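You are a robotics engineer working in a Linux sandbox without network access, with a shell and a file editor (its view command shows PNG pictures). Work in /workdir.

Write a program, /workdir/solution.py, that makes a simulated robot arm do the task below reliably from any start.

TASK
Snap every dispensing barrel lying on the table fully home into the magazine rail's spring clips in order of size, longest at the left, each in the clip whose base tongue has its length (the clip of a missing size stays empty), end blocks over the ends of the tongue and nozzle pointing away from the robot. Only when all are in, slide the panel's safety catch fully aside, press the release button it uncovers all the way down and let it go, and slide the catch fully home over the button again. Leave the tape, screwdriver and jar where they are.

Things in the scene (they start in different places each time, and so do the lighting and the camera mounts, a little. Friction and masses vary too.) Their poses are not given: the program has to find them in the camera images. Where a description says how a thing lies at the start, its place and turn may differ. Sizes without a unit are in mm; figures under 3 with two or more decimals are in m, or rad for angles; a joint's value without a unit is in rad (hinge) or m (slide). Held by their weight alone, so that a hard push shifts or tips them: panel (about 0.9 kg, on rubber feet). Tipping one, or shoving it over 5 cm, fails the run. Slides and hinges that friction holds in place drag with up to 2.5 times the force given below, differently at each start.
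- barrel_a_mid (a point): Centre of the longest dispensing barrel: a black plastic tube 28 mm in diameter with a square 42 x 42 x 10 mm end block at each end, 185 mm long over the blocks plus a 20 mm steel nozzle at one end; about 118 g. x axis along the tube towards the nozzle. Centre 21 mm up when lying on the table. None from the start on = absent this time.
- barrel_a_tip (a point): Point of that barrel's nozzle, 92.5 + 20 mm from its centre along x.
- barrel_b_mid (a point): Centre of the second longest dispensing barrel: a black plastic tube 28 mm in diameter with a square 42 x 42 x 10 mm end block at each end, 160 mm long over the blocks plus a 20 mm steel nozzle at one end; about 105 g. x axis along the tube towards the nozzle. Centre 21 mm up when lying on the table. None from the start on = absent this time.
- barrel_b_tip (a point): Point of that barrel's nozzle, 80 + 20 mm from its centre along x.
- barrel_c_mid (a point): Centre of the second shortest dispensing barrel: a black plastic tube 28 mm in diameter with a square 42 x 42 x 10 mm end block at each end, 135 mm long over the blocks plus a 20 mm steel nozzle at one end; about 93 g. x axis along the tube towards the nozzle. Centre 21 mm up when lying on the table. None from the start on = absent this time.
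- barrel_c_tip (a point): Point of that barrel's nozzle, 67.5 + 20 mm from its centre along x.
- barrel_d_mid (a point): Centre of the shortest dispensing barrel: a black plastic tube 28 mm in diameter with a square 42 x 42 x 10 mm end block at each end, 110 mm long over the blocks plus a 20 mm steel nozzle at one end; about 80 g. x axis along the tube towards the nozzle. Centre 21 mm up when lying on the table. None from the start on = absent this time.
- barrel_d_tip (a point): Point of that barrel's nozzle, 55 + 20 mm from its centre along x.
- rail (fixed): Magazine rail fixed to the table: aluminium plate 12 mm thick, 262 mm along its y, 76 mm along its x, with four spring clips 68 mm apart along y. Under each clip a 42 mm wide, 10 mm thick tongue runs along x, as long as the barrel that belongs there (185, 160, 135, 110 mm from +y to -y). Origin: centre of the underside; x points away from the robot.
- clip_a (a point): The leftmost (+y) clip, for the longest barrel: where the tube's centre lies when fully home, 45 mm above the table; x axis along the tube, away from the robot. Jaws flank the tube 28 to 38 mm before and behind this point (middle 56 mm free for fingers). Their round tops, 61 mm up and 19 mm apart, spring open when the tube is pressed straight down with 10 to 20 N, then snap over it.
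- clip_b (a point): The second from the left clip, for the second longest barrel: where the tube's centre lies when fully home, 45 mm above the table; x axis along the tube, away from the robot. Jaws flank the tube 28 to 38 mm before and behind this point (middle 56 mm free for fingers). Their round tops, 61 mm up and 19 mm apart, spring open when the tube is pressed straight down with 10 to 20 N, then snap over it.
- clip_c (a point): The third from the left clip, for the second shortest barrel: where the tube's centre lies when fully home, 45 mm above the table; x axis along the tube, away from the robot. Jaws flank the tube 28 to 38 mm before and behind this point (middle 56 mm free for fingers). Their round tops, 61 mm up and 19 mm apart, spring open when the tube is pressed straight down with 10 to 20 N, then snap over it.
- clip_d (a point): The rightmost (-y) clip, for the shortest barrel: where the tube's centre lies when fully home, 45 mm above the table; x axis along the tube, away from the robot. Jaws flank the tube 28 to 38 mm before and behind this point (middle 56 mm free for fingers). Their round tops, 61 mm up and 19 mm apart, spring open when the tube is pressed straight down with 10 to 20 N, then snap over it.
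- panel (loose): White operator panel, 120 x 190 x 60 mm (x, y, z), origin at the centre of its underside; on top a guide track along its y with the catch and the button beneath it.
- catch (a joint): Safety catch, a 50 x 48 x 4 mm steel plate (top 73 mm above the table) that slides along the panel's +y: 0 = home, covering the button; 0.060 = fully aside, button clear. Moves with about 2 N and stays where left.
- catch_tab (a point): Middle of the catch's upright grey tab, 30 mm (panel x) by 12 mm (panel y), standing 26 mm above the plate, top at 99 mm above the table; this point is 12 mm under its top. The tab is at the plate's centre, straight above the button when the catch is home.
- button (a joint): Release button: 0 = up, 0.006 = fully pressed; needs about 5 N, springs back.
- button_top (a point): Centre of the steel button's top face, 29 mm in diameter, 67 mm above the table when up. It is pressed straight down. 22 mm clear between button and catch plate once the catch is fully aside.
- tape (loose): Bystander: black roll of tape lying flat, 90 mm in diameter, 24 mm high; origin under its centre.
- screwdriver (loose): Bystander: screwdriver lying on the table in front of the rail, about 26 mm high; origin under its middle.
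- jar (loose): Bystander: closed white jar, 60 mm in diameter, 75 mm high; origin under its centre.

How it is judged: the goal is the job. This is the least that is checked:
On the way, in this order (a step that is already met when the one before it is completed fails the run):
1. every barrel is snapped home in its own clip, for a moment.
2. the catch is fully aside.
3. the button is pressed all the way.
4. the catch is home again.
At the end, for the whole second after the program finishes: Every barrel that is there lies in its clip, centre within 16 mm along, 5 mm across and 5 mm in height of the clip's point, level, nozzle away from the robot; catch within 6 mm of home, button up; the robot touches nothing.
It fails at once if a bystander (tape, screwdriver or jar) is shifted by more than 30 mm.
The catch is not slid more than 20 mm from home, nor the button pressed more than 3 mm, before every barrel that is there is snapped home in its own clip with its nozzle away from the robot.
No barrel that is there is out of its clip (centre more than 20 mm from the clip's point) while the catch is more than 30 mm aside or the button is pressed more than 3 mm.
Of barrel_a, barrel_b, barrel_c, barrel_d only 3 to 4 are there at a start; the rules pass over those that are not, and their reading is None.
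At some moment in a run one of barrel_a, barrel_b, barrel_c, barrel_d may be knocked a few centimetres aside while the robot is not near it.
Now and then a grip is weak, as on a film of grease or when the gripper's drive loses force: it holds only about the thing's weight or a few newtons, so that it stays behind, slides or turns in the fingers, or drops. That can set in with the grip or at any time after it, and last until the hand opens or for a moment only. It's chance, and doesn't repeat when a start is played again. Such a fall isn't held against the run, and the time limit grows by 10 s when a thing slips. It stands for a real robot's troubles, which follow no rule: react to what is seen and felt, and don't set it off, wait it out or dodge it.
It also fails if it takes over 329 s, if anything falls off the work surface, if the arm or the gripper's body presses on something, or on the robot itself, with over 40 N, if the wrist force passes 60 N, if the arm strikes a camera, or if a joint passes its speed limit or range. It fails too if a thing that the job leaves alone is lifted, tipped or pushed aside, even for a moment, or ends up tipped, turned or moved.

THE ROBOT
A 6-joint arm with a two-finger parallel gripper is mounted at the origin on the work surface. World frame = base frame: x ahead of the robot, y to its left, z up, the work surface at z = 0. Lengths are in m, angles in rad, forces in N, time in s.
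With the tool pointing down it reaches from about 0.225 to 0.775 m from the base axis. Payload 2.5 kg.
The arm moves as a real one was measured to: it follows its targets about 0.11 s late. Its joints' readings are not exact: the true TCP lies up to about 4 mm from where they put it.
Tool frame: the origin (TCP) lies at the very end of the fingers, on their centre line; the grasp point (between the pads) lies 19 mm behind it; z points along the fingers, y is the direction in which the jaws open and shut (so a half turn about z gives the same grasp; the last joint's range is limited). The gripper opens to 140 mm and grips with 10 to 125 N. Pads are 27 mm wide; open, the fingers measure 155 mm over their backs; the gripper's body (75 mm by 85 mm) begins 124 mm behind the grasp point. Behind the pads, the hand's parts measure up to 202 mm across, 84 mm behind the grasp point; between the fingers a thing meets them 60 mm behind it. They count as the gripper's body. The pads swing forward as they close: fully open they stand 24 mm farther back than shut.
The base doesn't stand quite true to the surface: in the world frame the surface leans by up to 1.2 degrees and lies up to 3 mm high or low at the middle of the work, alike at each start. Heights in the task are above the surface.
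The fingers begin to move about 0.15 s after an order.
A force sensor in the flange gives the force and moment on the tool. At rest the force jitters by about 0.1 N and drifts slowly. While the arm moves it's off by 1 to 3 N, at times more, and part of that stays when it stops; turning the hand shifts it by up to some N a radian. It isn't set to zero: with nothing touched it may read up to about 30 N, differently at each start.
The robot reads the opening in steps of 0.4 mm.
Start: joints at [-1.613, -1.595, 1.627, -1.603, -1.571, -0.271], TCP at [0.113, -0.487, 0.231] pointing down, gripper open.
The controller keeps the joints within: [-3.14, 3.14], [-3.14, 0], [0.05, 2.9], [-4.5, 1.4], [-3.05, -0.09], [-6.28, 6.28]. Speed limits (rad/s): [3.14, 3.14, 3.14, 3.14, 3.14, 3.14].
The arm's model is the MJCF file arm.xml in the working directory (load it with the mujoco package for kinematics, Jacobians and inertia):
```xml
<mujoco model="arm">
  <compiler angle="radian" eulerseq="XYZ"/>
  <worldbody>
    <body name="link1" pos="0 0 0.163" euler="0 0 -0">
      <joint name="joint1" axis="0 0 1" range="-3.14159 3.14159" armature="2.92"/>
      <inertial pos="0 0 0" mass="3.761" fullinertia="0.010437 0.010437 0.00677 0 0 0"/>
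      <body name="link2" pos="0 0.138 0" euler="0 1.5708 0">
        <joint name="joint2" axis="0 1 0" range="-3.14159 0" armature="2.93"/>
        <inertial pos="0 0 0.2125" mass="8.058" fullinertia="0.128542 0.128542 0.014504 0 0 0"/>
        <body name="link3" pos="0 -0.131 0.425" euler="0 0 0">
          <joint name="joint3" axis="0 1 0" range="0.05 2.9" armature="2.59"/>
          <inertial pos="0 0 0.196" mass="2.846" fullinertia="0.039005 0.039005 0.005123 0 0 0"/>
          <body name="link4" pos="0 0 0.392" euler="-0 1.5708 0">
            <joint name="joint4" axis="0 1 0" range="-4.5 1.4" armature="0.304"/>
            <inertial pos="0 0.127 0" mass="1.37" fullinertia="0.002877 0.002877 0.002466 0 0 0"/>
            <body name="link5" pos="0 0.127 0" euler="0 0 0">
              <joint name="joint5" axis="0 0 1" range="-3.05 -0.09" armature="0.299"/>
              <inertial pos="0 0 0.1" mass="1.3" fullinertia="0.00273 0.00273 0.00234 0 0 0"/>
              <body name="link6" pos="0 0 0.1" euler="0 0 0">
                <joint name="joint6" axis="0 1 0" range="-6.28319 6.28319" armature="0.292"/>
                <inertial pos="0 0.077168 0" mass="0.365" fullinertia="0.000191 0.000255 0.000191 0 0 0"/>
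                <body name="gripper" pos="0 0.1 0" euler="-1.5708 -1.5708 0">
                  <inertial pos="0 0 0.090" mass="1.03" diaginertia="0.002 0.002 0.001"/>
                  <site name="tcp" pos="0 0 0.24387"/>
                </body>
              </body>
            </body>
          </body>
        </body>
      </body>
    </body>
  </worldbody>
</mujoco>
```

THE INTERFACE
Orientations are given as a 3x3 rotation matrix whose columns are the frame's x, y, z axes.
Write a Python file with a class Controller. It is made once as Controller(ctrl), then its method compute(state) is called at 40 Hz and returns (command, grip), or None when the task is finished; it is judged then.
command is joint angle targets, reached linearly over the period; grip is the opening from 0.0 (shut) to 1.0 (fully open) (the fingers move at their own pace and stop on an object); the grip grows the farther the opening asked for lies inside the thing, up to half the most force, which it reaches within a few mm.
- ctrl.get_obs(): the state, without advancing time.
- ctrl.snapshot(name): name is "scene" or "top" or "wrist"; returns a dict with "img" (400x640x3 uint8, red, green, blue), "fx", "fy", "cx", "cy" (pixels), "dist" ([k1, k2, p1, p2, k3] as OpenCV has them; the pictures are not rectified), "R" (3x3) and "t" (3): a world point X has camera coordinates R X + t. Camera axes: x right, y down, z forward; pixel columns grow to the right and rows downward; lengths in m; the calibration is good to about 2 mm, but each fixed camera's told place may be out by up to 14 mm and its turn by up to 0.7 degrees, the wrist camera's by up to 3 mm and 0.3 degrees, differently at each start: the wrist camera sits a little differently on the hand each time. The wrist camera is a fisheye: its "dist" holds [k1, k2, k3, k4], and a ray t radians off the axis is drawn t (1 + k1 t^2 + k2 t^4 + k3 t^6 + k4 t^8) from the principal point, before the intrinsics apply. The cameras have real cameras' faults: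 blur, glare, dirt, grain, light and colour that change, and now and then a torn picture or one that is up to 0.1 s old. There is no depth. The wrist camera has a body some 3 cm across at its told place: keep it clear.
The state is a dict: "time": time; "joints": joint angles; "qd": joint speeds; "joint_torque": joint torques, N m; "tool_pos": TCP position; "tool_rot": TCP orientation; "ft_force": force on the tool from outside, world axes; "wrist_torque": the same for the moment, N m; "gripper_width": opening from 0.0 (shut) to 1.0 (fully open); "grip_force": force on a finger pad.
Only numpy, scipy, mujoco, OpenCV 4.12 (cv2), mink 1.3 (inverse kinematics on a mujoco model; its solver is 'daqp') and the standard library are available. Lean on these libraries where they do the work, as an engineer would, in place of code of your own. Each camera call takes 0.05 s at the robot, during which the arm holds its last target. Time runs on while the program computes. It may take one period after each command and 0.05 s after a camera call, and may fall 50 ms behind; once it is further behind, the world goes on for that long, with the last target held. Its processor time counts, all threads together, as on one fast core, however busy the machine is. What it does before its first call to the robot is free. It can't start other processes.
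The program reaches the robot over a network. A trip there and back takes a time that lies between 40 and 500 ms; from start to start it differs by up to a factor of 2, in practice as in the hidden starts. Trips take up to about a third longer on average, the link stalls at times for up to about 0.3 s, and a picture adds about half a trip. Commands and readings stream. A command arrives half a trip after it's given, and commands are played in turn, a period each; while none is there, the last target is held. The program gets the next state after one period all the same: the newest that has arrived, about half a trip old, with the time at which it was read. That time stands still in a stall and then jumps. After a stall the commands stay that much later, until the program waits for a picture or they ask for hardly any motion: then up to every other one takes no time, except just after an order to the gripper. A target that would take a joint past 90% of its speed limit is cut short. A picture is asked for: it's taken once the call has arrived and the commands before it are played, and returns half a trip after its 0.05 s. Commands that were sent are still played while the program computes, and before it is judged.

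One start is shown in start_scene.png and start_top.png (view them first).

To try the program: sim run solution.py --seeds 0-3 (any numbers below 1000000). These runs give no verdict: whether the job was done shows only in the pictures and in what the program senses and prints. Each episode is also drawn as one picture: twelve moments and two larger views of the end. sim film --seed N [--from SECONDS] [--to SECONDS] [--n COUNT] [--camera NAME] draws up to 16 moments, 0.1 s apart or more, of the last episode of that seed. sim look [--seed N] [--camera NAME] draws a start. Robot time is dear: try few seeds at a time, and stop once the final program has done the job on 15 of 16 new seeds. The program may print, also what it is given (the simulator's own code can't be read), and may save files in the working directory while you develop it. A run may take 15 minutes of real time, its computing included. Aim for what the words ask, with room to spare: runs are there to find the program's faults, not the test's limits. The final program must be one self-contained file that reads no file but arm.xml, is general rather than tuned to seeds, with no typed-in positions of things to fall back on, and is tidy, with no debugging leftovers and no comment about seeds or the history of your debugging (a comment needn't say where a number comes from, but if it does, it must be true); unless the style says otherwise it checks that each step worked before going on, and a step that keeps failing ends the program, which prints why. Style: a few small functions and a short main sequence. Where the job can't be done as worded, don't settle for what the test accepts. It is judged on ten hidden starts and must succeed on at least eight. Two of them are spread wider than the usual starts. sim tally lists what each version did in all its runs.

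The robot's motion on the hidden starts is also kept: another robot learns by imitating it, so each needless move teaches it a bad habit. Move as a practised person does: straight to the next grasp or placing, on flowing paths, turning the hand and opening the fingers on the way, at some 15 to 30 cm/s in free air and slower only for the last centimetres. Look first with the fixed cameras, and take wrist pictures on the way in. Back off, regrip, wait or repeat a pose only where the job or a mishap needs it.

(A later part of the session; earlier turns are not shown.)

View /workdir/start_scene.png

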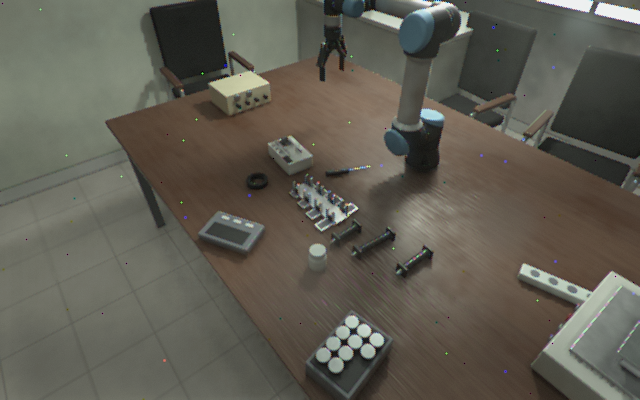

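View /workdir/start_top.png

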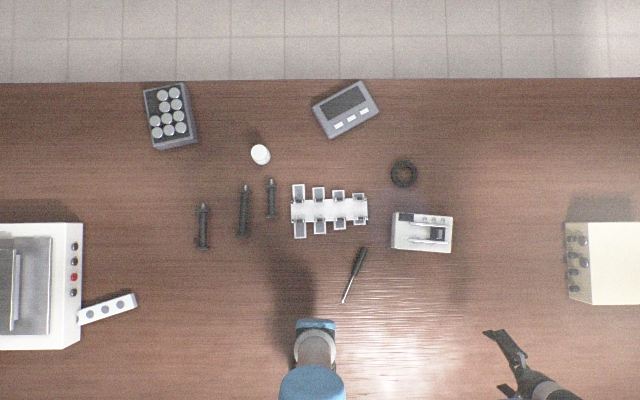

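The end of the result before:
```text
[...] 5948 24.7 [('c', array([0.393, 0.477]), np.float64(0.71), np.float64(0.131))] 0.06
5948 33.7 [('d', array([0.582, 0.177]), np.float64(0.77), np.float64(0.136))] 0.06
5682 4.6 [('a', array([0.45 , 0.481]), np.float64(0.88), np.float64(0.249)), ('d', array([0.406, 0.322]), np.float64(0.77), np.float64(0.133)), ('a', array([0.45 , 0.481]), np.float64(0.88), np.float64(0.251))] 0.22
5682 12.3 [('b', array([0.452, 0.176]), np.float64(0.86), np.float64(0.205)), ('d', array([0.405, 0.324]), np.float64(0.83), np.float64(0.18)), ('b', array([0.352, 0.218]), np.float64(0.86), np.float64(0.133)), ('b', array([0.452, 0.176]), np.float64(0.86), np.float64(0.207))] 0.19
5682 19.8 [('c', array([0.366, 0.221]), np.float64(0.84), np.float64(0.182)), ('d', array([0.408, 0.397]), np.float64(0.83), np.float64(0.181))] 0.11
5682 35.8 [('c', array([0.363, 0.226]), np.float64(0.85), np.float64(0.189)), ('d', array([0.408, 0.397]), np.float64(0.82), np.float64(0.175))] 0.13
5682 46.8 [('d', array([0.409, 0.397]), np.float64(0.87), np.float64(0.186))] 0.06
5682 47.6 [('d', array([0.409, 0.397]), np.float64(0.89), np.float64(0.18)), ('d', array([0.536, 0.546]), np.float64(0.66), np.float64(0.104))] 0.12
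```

```bash
cd /workdir && python - <<'E'
import ast,re
s=open('solution.py').read();t=ast.parse(s)
names=[n.id for n in ast.walk(t) if isinstance(n,ast.Name) and isinstance(n.ctx,ast.Load)]+[n.attr for n in ast.walk(t) if isinstance(n,ast.Attribute) and isinstance(n.ctx,ast.Load)]
for n in ast.walk(t):
    if isinstance(n,(ast.FunctionDef,ast.ClassDef)) and n.name not in names: print('unused def',n.name)
    if isinstance(n,ast.Name) and isinstance(n.ctx,ast.Store) and n.id not in names and n.id!='_': print('unused',n.id)
    if isinstance(n,ast.FunctionDef):
        loads={m.id for m in ast.walk(n) if isinstance(m,ast.Name) and isinstance(m.ctx,ast.Load)}
        for m in ast.walk(n):
            if isinstance(m,ast.Name) and isinstance(m.ctx,ast.Store) and m.id not in loads and m.id!='_': print(n.name,m.id)
        for a in n.args.args:
            if a.arg not in loads: print('arg',n.name,a.arg)
E
sed -n '/^# -* the barrels/,$p' solution.py
```

```text
unused def Controller
unused def __init__
unused def __init__
unused def __init__
unused def __init__
unused def __init__
unused def compute
# ------------------------------------------------------------------ the barrels

TRAVEL_Z, CLEAR_Z = 0.108, 0.088   # fingertip heights: crossing the table, and just clear of the jar and the rail
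STAND_OFF = 0.055                  # with the hand this far short of a thing, the wrist camera is above it
JAW_GAP, SQUEEZE = 0.054, 0.018    # openings asked for to pass over a tube and to grip it
TRIES, LOOKS = 6, 9                # goes at one barrel; pictures in one search for it


def vantage(pose, height=TRAVEL_Z):
    return at_height(shifted(at_height(pose, 0), x=-STAND_OFF), height)


def over_own_clip(scene, name, pose):
    """Whether the barrel lies in or on its clip so that it only needs pressing down."""
    clip = clip_pose(scene.rail, name)
    along, across, above = seen_from(clip, pose)
    play = min(0.010, LENGTHS[name] / 2 - 0.049)   # before an end block would come down on a jaw
    return abs(along) < play and abs(across) < 0.007 and above < 0.04 and abs(wrap(pose[3] - clip[3])) < 0.15


def find_lying(arm, scene, name):
    """Go over a barrel that should lie flat and measure it: (true name, view); no view if it isn't there."""
    for _ in range(3):
        yield from arm.travel(vantage(scene.loose[name]))
        view = yield from arm.look()
        seen, fit = spot_lying(view, scene, name)
        if fit is None:
            break
        if np.linalg.norm((fit.pose - scene.loose[name])[:2]) > 0.025:
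            print(f"Barrel {seen} is not where it was first seen.")
        if seen in scene.loose:
            scene.loose[name] = scene.loose[seen]
        else:
            del scene.loose[name]
        name, scene.loose[seen] = seen, at_height(fit.pose, LYING_Z)
        if in_full_view(view, name, fit.pose):
            if len(scene.loose) < len(scene.unseated):
                note_overlooked_barrels(view, scene)
            return name, view
    return name, None


def find_fallen(arm, scene, name):
    """Look for a barrel after a mishap, from ever higher up, and go over it; returns that view or None."""
    height, reach = 0.12, 0.12
    arm.opening = JAW_GAP
    for _ in range(LOOKS):
        yield from arm.travel(vantage(scene.loose[name], height))
        view = yield from arm.look()
        above = singling_out(view, scene, name)
        pose = spot_fallen(above, scene, name, around(scene.loose[name], reach))
        if pose is None and reach > 0.3:
            break
        if pose is None:
            scene.loose[name] = facing_away(scene.loose[name])
            height, reach = min(height + 0.08, 0.28), reach + 0.08
            continue
        scene.loose[name] = pose
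        if height > 0.12 or not in_full_view(view, name, pose):
            height, reach = 0.12, 0.06
            continue
        if not lies_flat(pose) and not over_own_clip(scene, name, pose):
            yield from arm.move(at_height(shifted(arm.goal, y=-0.07), 0.14), BRISK)
            beside = singling_out((yield from arm.look()), scene, name)
            scene.loose[name] = triangulate([above, beside], scene, name, pose)
        return view
    return None


def finger_clearance(scene, pose):
    """Distance, seen from above, from fingers beside the tube here to the nearest jaw or seated barrel."""
    footprints = box(np.linspace(*both(0.0135), 5), (-0.031, -0.020, 0.020, 0.031), (0,))
    spots = seen_from(scene.rail, placed(pose, [footprints])[0])[:, :2]
    obstacles = [part[:, :2] for part in RAIL.clutter + [seen_from(scene.rail, part) for part in scene.seated_parts()]]
    return min(np.linalg.norm(spots - np.clip(spots, part.min(0), part.max(0)), axis=1).min() for part in obstacles)


def grasp_point(scene, name, pose):
    """The place on the tube nearest its middle where the fingers have room and have not missed before."""
    def merit(x):
        place = shifted(pose, x=x)
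        missed = sum(np.linalg.norm((place - miss)[:2]) < 0.012 for miss in scene.misses)
        return min(finger_clearance(scene, place), 0.006) - 0.02 * abs(x) - 0.01 * missed
    steps = int(min(LENGTHS[name] / 2 - 0.026, 0.04) / 0.004)
    return shifted(pose, x=max(0.004 * np.arange(-steps, steps + 1), key=merit))


def grasp(arm, pose, room):
    """Take the barrel here, feeling the way down if it is raised or hemmed in; says whether it is held."""
    hand, gap = shifted(pose, z=-BITE), np.clip(2 * (room - 0.012), 0.040, JAW_GAP)
    arm.opening = gap
    yield from arm.move(raised(hand, 0.055 if lies_flat(pose) else 0.07), BRISK)
    if room > 0.032 and lies_flat(pose):
        yield from arm.move(hand, 1.3 * NEAR)
        yield from arm.hold(BLEND_TIME - 0.1)
    else:
        yield from arm.move(raised(hand, 0.037 if lies_flat(pose) else 0.05), NEAR)
        yield from arm.feel_down(hand[2])
    for _ in range(2):
        arm.opening = SQUEEZE
        yield from arm.hold(1.0, until=lambda: arm.state["grip_force"] > 40)
        if arm.state["grip_force"] > 20 or empty(arm):
            return SQUEEZE + 0.003 < arm.width < 0.034
        arm.opening = gap
        yield from arm.hold(0.6)
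    return False


def empty(arm):
    return arm.width < SQUEEZE + 0.002


def let_go(arm):
    """Open the fingers and lift them clear."""
    arm.opening = JAW_GAP
    yield from arm.hold(0.6, until=lambda: arm.width > 0.031)
    yield from arm.move(at_height(arm.goal, max(CLEAR_Z, arm.goal[2] + 0.03)), BRISK)


def put_down(arm, place):
    """Lay a badly held barrel back on the table."""
    yield from arm.move(at_height(arm.goal, 0.14), BRISK)
    yield from arm.travel(at_height(place, 0.14))
    yield from arm.move(at_height(place, 0.06), NEAR)
    yield from arm.feel_down(surface(place) + LYING_Z - BITE + 0.002)
    yield from let_go(arm)


def press_home(arm, home, clearance, careful):
    """Press the barrel through the jaws, from this far above the TCP's home pose; says whether it bottomed there."""
    speed, stop = 0.028, HardStop(arm)
    yield from arm.move(raised(home, clearance + 0.02), BRISK)
    yield from arm.ease_in(raised(home, clearance), DOWN, speed)
    bottom, snapped, bottomed = None, False, False
    for _ in range(int(15 / PERIOD)):
        force, above = arm.resistance(DOWN), arm.pose[2] - home[2]
        if bottom is None and force > 4:   # met early if the barrel has slid down the fingers
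            bottom = max(above - SNAP_TRAVEL, 0.0)
        snapped = snapped or bottom is not None and force < 1
        bottomed = stop.felt() and above < (bottom or 0.0) + 0.008
        if bottomed or force > 28 or above < -0.003 or arm.opening == SQUEEZE and empty(arm):
            break
        near_bottom = arm.target[2] - home[2] < (bottom or 0.0) + 0.002
        yield arm.creep(DOWN, speed, 30 if near_bottom else 42 if careful else None)
    arm.lean(0)
    return bottomed and (above < 0.003 or snapped and abs(above - min(bottom, BITE)) < 0.002)


def press_with_fingertips(arm, scene, name):
    """Finish a barrel that lies in or on its clip by pressing on top of its tube."""
    arm.opening = 0.0
    home = raised(clip_pose(scene.rail, name), 0.014)
    pressed = yield from press_home(arm, home, 0.032, careful=True)
    yield from arm.move(at_height(home, TRAVEL_Z), BRISK)
    arm.opening = JAW_GAP
    return pressed


def carry(arm, scene, name):
    """Bring the held barrel up to its clip and return its fit in the fingers; None if it is lost on the way."""
    yield from arm.move(at_height(arm.goal, max(CLEAR_Z + 0.01, arm.goal[2] + 0.03)), BRISK)
    yield from arm.travel(vantage(clip_pose(scene.rail, name)), unless=lambda: empty(arm))
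    for _ in range(3):
        view = None if empty(arm) else (yield from arm.look())
        if empty(arm):
            return None
        wide = [part * (1.05, 1.25, 1) for part in BARRELS[name].parts]
        update_rail(view.without(placed(shifted(arm.pose, z=BITE), wide)), scene)
        held = spot_held(view.marked(scene.rail_parts(), PALE), name, arm.pose)
        if scene.rail_support:
            return held
        yield from arm.move(shifted(arm.goal, x=-0.02, y=0.03, z=0.02), BRISK)
    raise Failure("the wrist camera does not show the rail")


def pick_and_place(arm, scene, name, view, spare_place):
    """One go at taking the barrel to its clip; says whether it is home, and if not notes where to look."""
    pose = grasp_point(scene, name, scene.loose[name])
    if not (yield from grasp(arm, pose, room_beside(view, pose))):
        print(f"No grip on barrel {name}.")
        if empty(arm):
            scene.misses.append(pose)
        yield from let_go(arm)
        return False
    held = yield from carry(arm, scene, name)
    if held is None:
        print(f"Barrel {name} slipped from the fingers.")
        scene.loose[name] = at_height(arm.pose, LYING_Z)
        return False
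    seen = held.quality > 0.55
    ahead, left, _ = seen_from(arm.pose, held.pose) if seen else np.zeros(3)
    if abs(ahead) > 0.008 or not lies_flat(pose) and np.cos(pose[3] - scene.rail[3]) < 0.5:
        print(f"Barrel {name} may sit badly in the fingers.")
        yield from put_down(arm, spare_place)
        scene.loose[name] = spare_place
        return False
    sure = seen and lies_flat(pose) and abs(ahead) < 0.005
    if sure:
        arm.align(left)
    scene.loose[name] = clip = clip_pose(scene.rail, name)
    home = yield from press_home(arm, shifted(clip, x=-ahead, z=-BITE), 0.032 if sure else 0.05, careful=not sure)
    yield from let_go(arm)
    if not home:
        print(f"Barrel {name} did not bottom where it should.")
    return home


def load_barrel(arm, scene, name):
    """Get one barrel home, looking for it afresh after every mishap."""
    name, view = yield from find_lying(arm, scene, name)
    view = view or (yield from find_fallen(arm, scene, name))
    if view is None and len(scene.loose) == len(scene.unseated):
        print(f"What looked like a fourth barrel, {name}, is none.")
        del scene.loose[name]
        return
    spare_place, only_press = scene.loose[name], False
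    for _ in range(TRIES):
        if view is None:
            raise Failure(f"barrel {name} cannot be found")
        only_press = not only_press and over_own_clip(scene, name, scene.loose[name])
        if (yield from press_with_fingertips(arm, scene, name) if only_press
                else pick_and_place(arm, scene, name, view, spare_place)):
            del scene.loose[name]
            scene.seated.append(name)
            scene.misses.clear()
            return
        view = yield from find_fallen(arm, scene, name)
    raise Failure(f"barrel {name} is still not home after {TRIES} tries")


# ------------------------------------------------------------------ the panel

OVER_TAB_Z = 0.112   # fingertip height that clears the tab
BESIDE_TAB = 0.022   # from the tab's middle to where the shut fingers come down on the plate


def over_button(scene, aside=0.0, height=0.0):
    return at_height(shifted(scene.panel, y=BUTTON_Y + aside), height)


def read_catch(arm, scene):
    """How far aside the catch is, seen from here or failing that from higher up."""
    for _ in range(3):
        aside = spot_panel((yield from arm.look()), scene)
        if aside is not None:
            return aside
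        yield from arm.move(shifted(arm.goal, z=0.03), BRISK)
        yield from arm.move(shifted(arm.goal, x=-0.025), BRISK)
    raise Failure("the wrist camera does not show the panel and its catch")


def slide_catch(arm, scene, start, end):
    """Slide the catch to its stop with the shut fingers on its plate, behind the tab. They lean on the plate
    because the catch may drag harder than the panel's feet hold. Says whether the stop was felt."""
    side = 1 if end else -1
    behind, stop = (over_button(scene, aside - side * BESIDE_TAB) for aside in (start, end))
    direction = (over_button(scene, side) - over_button(scene))[:3]
    yield from arm.move(at_height(behind, OVER_TAB_Z), BRISK)
    yield from arm.ease_in(at_height(behind, PLATE_Z + 0.004), DOWN, 0.012)
    while arm.resistance(DOWN) < 5:
        if arm.target[2] < behind[2] + PLATE_Z - 0.005:
            yield from arm.move(at_height(behind, OVER_TAB_Z), NEAR)
            return False
        yield arm.creep(DOWN, 0.012, force=25)
    arm.lean(10)
    stop = at_height(stop, arm.target[2] - behind[2])
    yield from arm.ease_in(offset_by(stop, -0.002 * direction), direction, 0.015, approach=0.07)
    drag = np.mean([(arm.zero - force) @ direction for force in arm.forces])
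    for beyond in np.arange(-0.002, 0.017, 0.015 * PERIOD):
        stopped = beyond > 0.002 and arm.resistance(direction) > drag + 3
        if stopped:
            break
        yield arm.creep(direction, 0.015)
    yield from arm.move(raised(arm.goal, 0.008), 0.06)
    return stopped


def at_end(aside, end, stopped):
    """Whether the catch is seen at this end; the picture alone must agree more closely than with a felt stop."""
    return abs(aside - end) < (0.008 if stopped else 0.004)


def press_button(arm, scene):
    """Press the button until it bottoms and let it go; says whether it went all the way down."""
    top, stop = over_button(scene, height=BUTTON_Z), HardStop(arm)
    yield from arm.move(at_height(top, arm.goal[2] - top[2] + BUTTON_Z), NEAR)
    yield from arm.ease_in(raised(top, -0.001), DOWN, 0.015)
    for _ in range(int(8 / PERIOD)):
        bottomed = stop.felt() and arm.resistance(DOWN) > 11
        if bottomed or arm.resistance(DOWN) > 22 or arm.target[2] < top[2] - BUTTON_TRAVEL - 0.006:
            break
        yield arm.creep(DOWN, 0.015, force=28)
    depth = top[2] - arm.pose[2]
    yield from arm.move(at_height(arm.goal, OVER_TAB_Z), NEAR)
    return bottomed and depth > BUTTON_TRAVEL - 0.004


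def open_catch(arm, scene):
    """Slide the catch fully aside, and end with the fingers over the button."""
    arm.opening = 0.0
    yield from arm.move(at_height(arm.goal, TRAVEL_Z), BRISK)
    yield from arm.travel(vantage(over_button(scene), 0.125))
    aside = yield from read_catch(arm, scene)
    for _ in range(3):
        stopped = yield from slide_catch(arm, scene, min(aside, CATCH_TRAVEL - 0.005), CATCH_TRAVEL)
        yield from arm.move(over_button(scene, height=PLATE_Z + 0.008), NEAR)
        aside = yield from read_catch(arm, scene)
        if at_end(aside, CATCH_TRAVEL, stopped):
            return
        yield from arm.move(at_height(arm.goal, OVER_TAB_Z), BRISK)
    raise Failure("the catch will not slide fully aside")


def work_button(arm, scene):
    for _ in range(3):
        if (yield from press_button(arm, scene)):
            return
    raise Failure("the button will not go all the way down")


def shut_catch(arm, scene):
    """Slide the catch home, and end with the fingers clear above it."""
    aside = CATCH_TRAVEL
    for _ in range(3):
        stopped = yield from slide_catch(arm, scene, aside, 0.0)
        yield from arm.move(at_height(arm.goal, OVER_TAB_Z), NEAR)
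        aside = yield from read_catch(arm, scene)
        if at_end(aside, 0.0, stopped):
            return
    raise Failure("the catch will not slide home")


# ------------------------------------------------------------------ the job

def job(arm):
    scene = survey(arm.ctrl)
    arm.opening = JAW_GAP
    while scene.loose:
        yield from load_barrel(arm, scene, min(scene.loose))
    yield from open_catch(arm, scene)
    yield from work_button(arm, scene)
    yield from shut_catch(arm, scene)
    print(f"Done: barrels {', '.join(sorted(scene.seated))} are home, the button was pressed and the catch is shut.")


class Controller:
    def __init__(self, ctrl):
        self.arm = Arm(ctrl)
        self.steps = job(self.arm)

    def compute(self, state):
        self.arm.update(state)
        try:
            return next(self.steps, None)
        except Failure as reason:
            print("Stopped:", reason)
            return None
```

```bash
cd /workdir && sim run solution.py --seeds 100-103 2>&1 | cut -c1-200
```

```text
seed 100: ran (63.23 s, 0.88 s of it while the program computed)
  peaks (forces smoothed over 0.04 s; joint_speed as a share of its limit): {'wrist_N': 21.02, 'joint_speed': 0.27}
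  printed:
    Barrel c slipped from the fingers.
    Barrel d is not where it was first seen.
    Done: barrels a, b, c, d are home, the button was pressed and the catch is shut.
seed 101: ran (57.25 s, 1.2 s of it while the program computed)
  peaks (forces smoothed over 0.04 s; joint_speed as a share of its limit): {'wrist_N': 21.66, 'joint_speed': 0.44}
  printed:
    Barrel c slipped from the fingers.
    Barrel c slipped from the fingers.
    Done: barrels a, b, c, d are home, the button was pressed and the catch is shut.
seed 102: ran (42.43 s, 0.49 s of it while the program computed)
  peaks (forces smoothed over 0.04 s; joint_speed as a share of its limit): {'wrist_N': 20.53, 'joint_speed': 0.29}
  printed:
    Barrel b is not where it was first seen.
    Done: barrels a, b, d are home, the button was pressed and the catch is shut.
seed 103: ran (47.44 s, 0.29 s of it while the program computed)
  peaks (forces smoothed over 0.04 s; joint_speed as a share of its limit): {'wrist_N': 22.93, 'joint_speed': 0.3}
  printed:
    Done: barrels a, b, c, d are home, the button was pressed and the catch is shut.
seed 100 drawn, picture: /workdir/pics/film_38_100.png
seed 101 drawn, picture: /workdir/pics/film_38_101.png
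seed 102 drawn, picture: /workdir/pics/film_38_102.png
seed 103 drawn, picture: /workdir/pics/film_38_103.png
4 run
```

```bash
cd /workdir && cat > ends.py <<'E'
import sys,glob,cv2,numpy as np,os
rows=[]
for s in sys.argv[1:]:
    f=max(glob.glob('pics/film_*_%s.png'%s),key=os.path.getmtime);im=cv2.imread(f)[675:]
    a=im[60:330,20:460];b=im[70:340,720:1100]
    r=cv2.resize(np.hstack([a,b]),None,fx=1.2,fy=1.2,interpolation=cv2.INTER_CUBIC);cv2.putText(r,s,(5,25),0,.9,(0,255,0),2);rows.append(r)
while len(rows)%2: rows.append(rows[0]*0)
cv2.imwrite('a.png',np.vstack([np.hstack(rows[i:i+2]) for i in range(0,len(rows),2)]))
E
python ends.py 100 101 102 103
```

View /workdir/a.png

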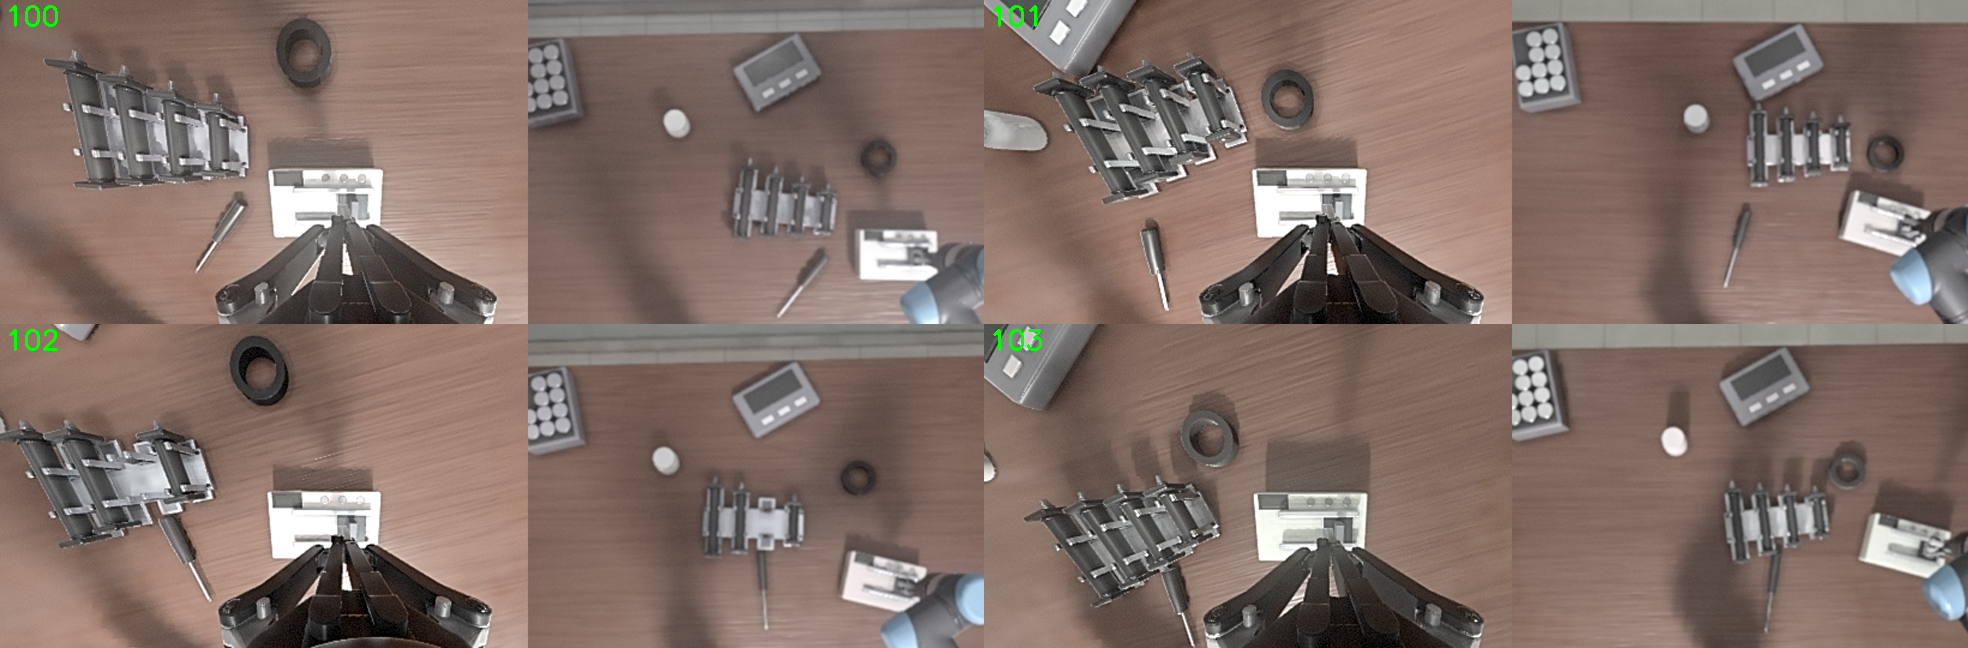

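```bash
cd /workdir && sim run solution.py --seeds 104-107 2>&1 | grep -v drawn | cut -c1-200; python ends.py 104 105 106 107
```

View /workdir/a.png

```text
seed 104: ran (51.78 s, 0.46 s of it while the program computed)
  peaks (forces smoothed over 0.04 s; joint_speed as a share of its limit): {'wrist_N': 22.38, 'joint_speed': 0.29}
  printed:
    Done: barrels a, b, c, d are home, the button was pressed and the catch is shut.
seed 105: ran (43.89 s, 0.66 s of it while the program computed)
  peaks (forces smoothed over 0.04 s; joint_speed as a share of its limit): {'wrist_N': 18.54, 'joint_speed': 0.31}
  printed:
    Barrel a is not where it was first seen.
    Barrel b is not where it was first seen.
    Barrel d is not where it was first seen.
    Done: barrels a, b, d are home, the button was pressed and the catch is shut.
seed 106: ran (41.51 s, 1.08 s of it while the program computed)
  peaks (forces smoothed over 0.04 s; joint_speed as a share of its limit): {'wrist_N': 20.39, 'joint_speed': 0.25}
  printed:
    Done: barrels b, c, d are home, the button was pressed and the catch is shut.
seed 107: ran (45.02 s, 1.29 s of it while the program computed)
  peaks (forces smoothed over 0.04 s; joint_speed as a share of its limit): {'wrist_N': 22.24, 'joint_speed': 0.29}
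  printed:
    Barrel a slipped from the fingers.
    Done: barrels a, b, c are home, the button was pressed and the catch is shut.
4 run
```

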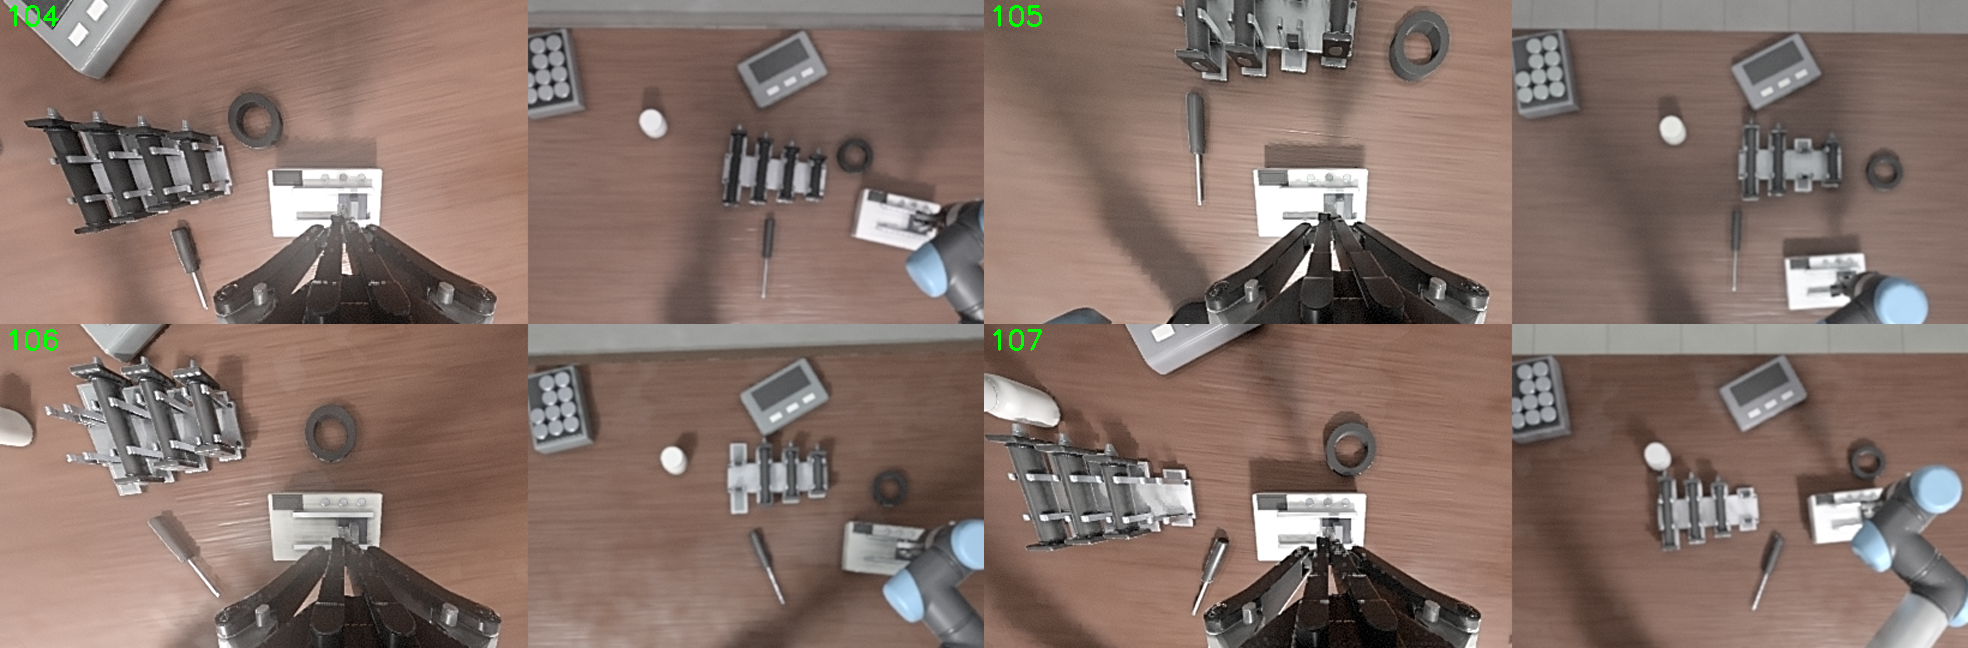

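```bash
cd /workdir && sim run solution.py --seeds 108-111 2>&1 | grep -v drawn | cut -c1-200; sed -i 's/b=im\[70:340,720:1100\]/b=im[80:350,630:1100]/' ends.py; python ends.py 108 109 110 111 102 105 106 107; sim tally | tail -2
```

View /workdir/a.png

```text
seed 108: ran (49.56 s, 0.23 s of it while the program computed)
  peaks (forces smoothed over 0.04 s; joint_speed as a share of its limit): {'wrist_N': 19.99, 'joint_speed': 0.3}
  printed:
    Done: barrels a, b, c, d are home, the button was pressed and the catch is shut.
seed 109: ran (50.18 s, 0.23 s of it while the program computed)
  peaks (forces smoothed over 0.04 s; joint_speed as a share of its limit): {'wrist_N': 20.28, 'joint_speed': 0.32}
  printed:
    Done: barrels a, b, c, d are home, the button was pressed and the catch is shut.
seed 110: ran (53.64 s, 0.69 s of it while the program computed)
  peaks (forces smoothed over 0.04 s; joint_speed as a share of its limit): {'wrist_N': 21.34, 'joint_speed': 0.29}
  printed:
    Barrel a slipped from the fingers.
    Done: barrels a, b, c, d are home, the button was pressed and the catch is shut.
seed 111: ran (41.2 s, 0.66 s of it while the program computed)
  peaks (forces smoothed over 0.04 s; joint_speed as a share of its limit): {'wrist_N': 23.04, 'joint_speed': 0.28}
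  printed:
    Done: barrels a, b, c are home, the button was pressed and the catch is shut.
4 run
version 16, dev.py: 3 runs, on seeds 40-42; peak wrist force 22 N, highest fall 0 mm, largest shift of a thing to be left alone 0 mm
version 17, solution.py as it stands: 12 runs, on seeds 100-111; peak wrist force 23 N, highest fall 39 mm, largest shift of a thing to be left alone 0 mm
```

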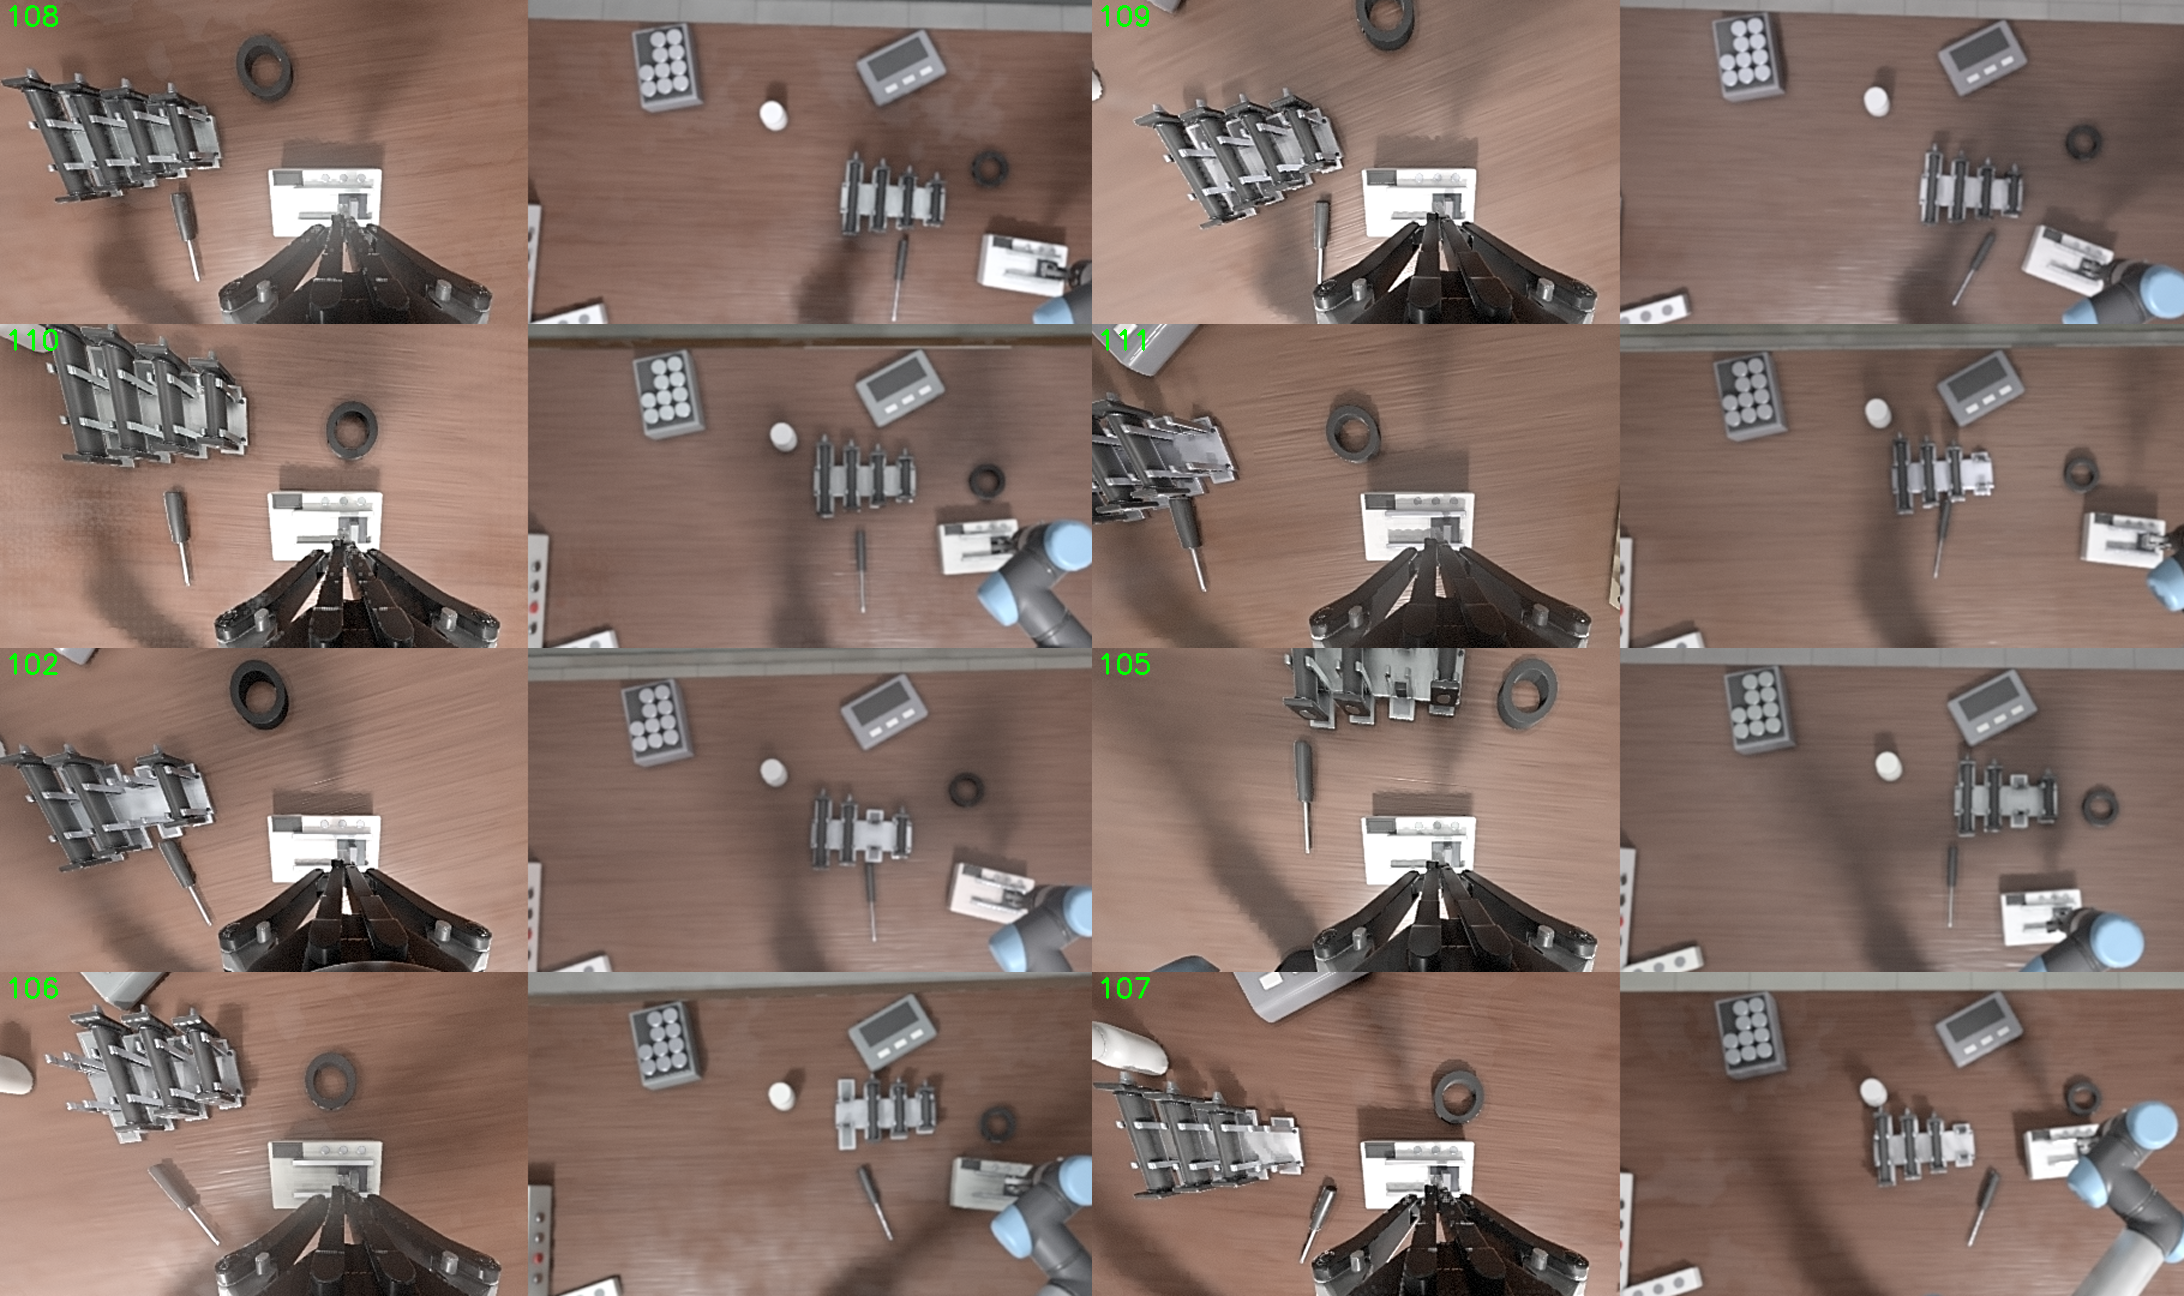

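```bash
cd /workdir && sim run solution.py --seeds 112-115 2>&1 | grep -v drawn | cut -c1-200; python ends.py 112 113 114 115; sim tally | tail -7; grep -n -i "seed\|DBG\|debug" solution.py
```

View /workdir/a.png

```text
seed 112: ran (51.23 s, 0.42 s of it while the program computed)
  peaks (forces smoothed over 0.04 s; joint_speed as a share of its limit): {'wrist_N': 19.16, 'joint_speed': 0.29}
  printed:
    Done: barrels a, b, c, d are home, the button was pressed and the catch is shut.
seed 113: ran (49.87 s, 0.33 s of it while the program computed)
  peaks (forces smoothed over 0.04 s; joint_speed as a share of its limit): {'wrist_N': 18.87, 'joint_speed': 0.28}
  printed:
    Done: barrels a, b, c, d are home, the button was pressed and the catch is shut.
seed 114: ran (55.01 s, 0.53 s of it while the program computed)
  peaks (forces smoothed over 0.04 s; joint_speed as a share of its limit): {'wrist_N': 21.63, 'joint_speed': 0.29}
  printed:
    Barrel c did not bottom where it should.
    Done: barrels a, b, c, d are home, the button was pressed and the catch is shut.
seed 115: ran (50.17 s, 0.35 s of it while the program computed)
  peaks (forces smoothed over 0.04 s; joint_speed as a share of its limit): {'wrist_N': 20.17, 'joint_speed': 0.29}
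  printed:
    Done: barrels a, b, c, d are home, the button was pressed and the catch is shut.
4 run
version 11, drop.py: 2 runs, on seeds 5-6; peak wrist force 62 N, highest fall 64 mm, largest shift of a thing to be left alone 0 mm
version 12, drop.py: 2 runs, on seeds 6-7; peak wrist force 32 N, highest fall 69 mm, largest shift of a thing to be left alone 9 mm
version 13, drop2.py: 1 runs, on seeds 6; peak wrist force 14 N, highest fall 32 mm, largest shift of a thing to be left alone 4 mm
version 14, rev.py: 1 runs, on seeds 8; peak wrist force 23 N, highest fall 0 mm, largest shift of a thing to be left alone 0 mm
version 15, drop.py: 1 runs, on seeds 6; peak wrist force 22 N, highest fall 26 mm, largest shift of a thing to be left alone 0 mm
version 16, dev.py: 3 runs, on seeds 40-42; peak wrist force 22 N, highest fall 0 mm, largest shift of a thing to be left alone 0 mm
version 17, solution.py as it stands: 16 runs, on seeds 100-115; peak wrist force 23 N, highest fall 39 mm, largest shift of a thing to be left alone 0 mm
```

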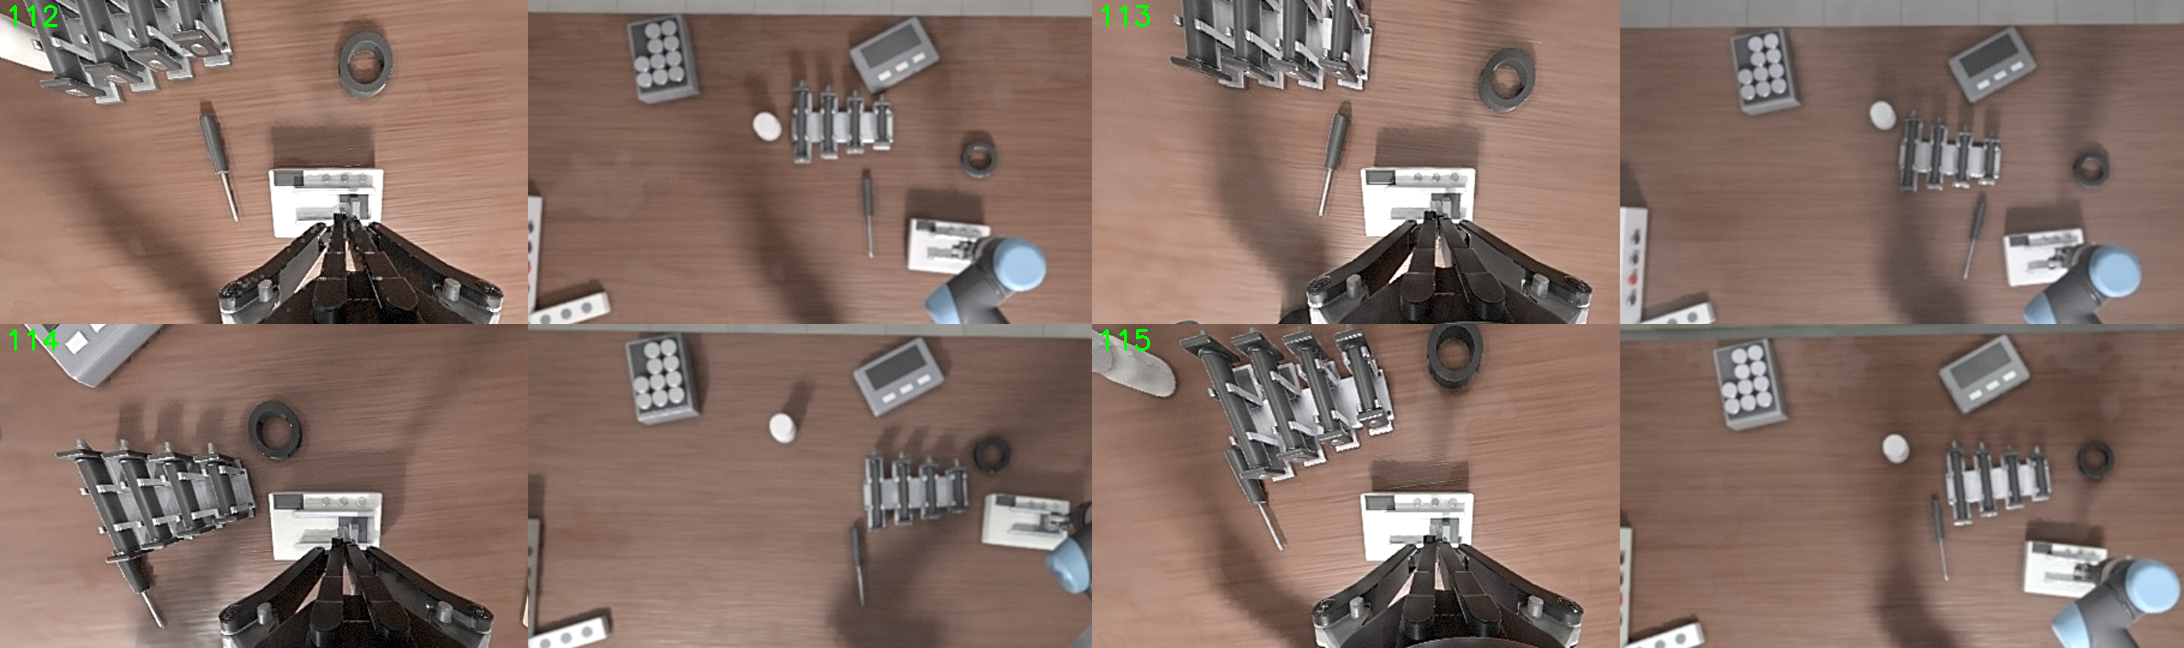

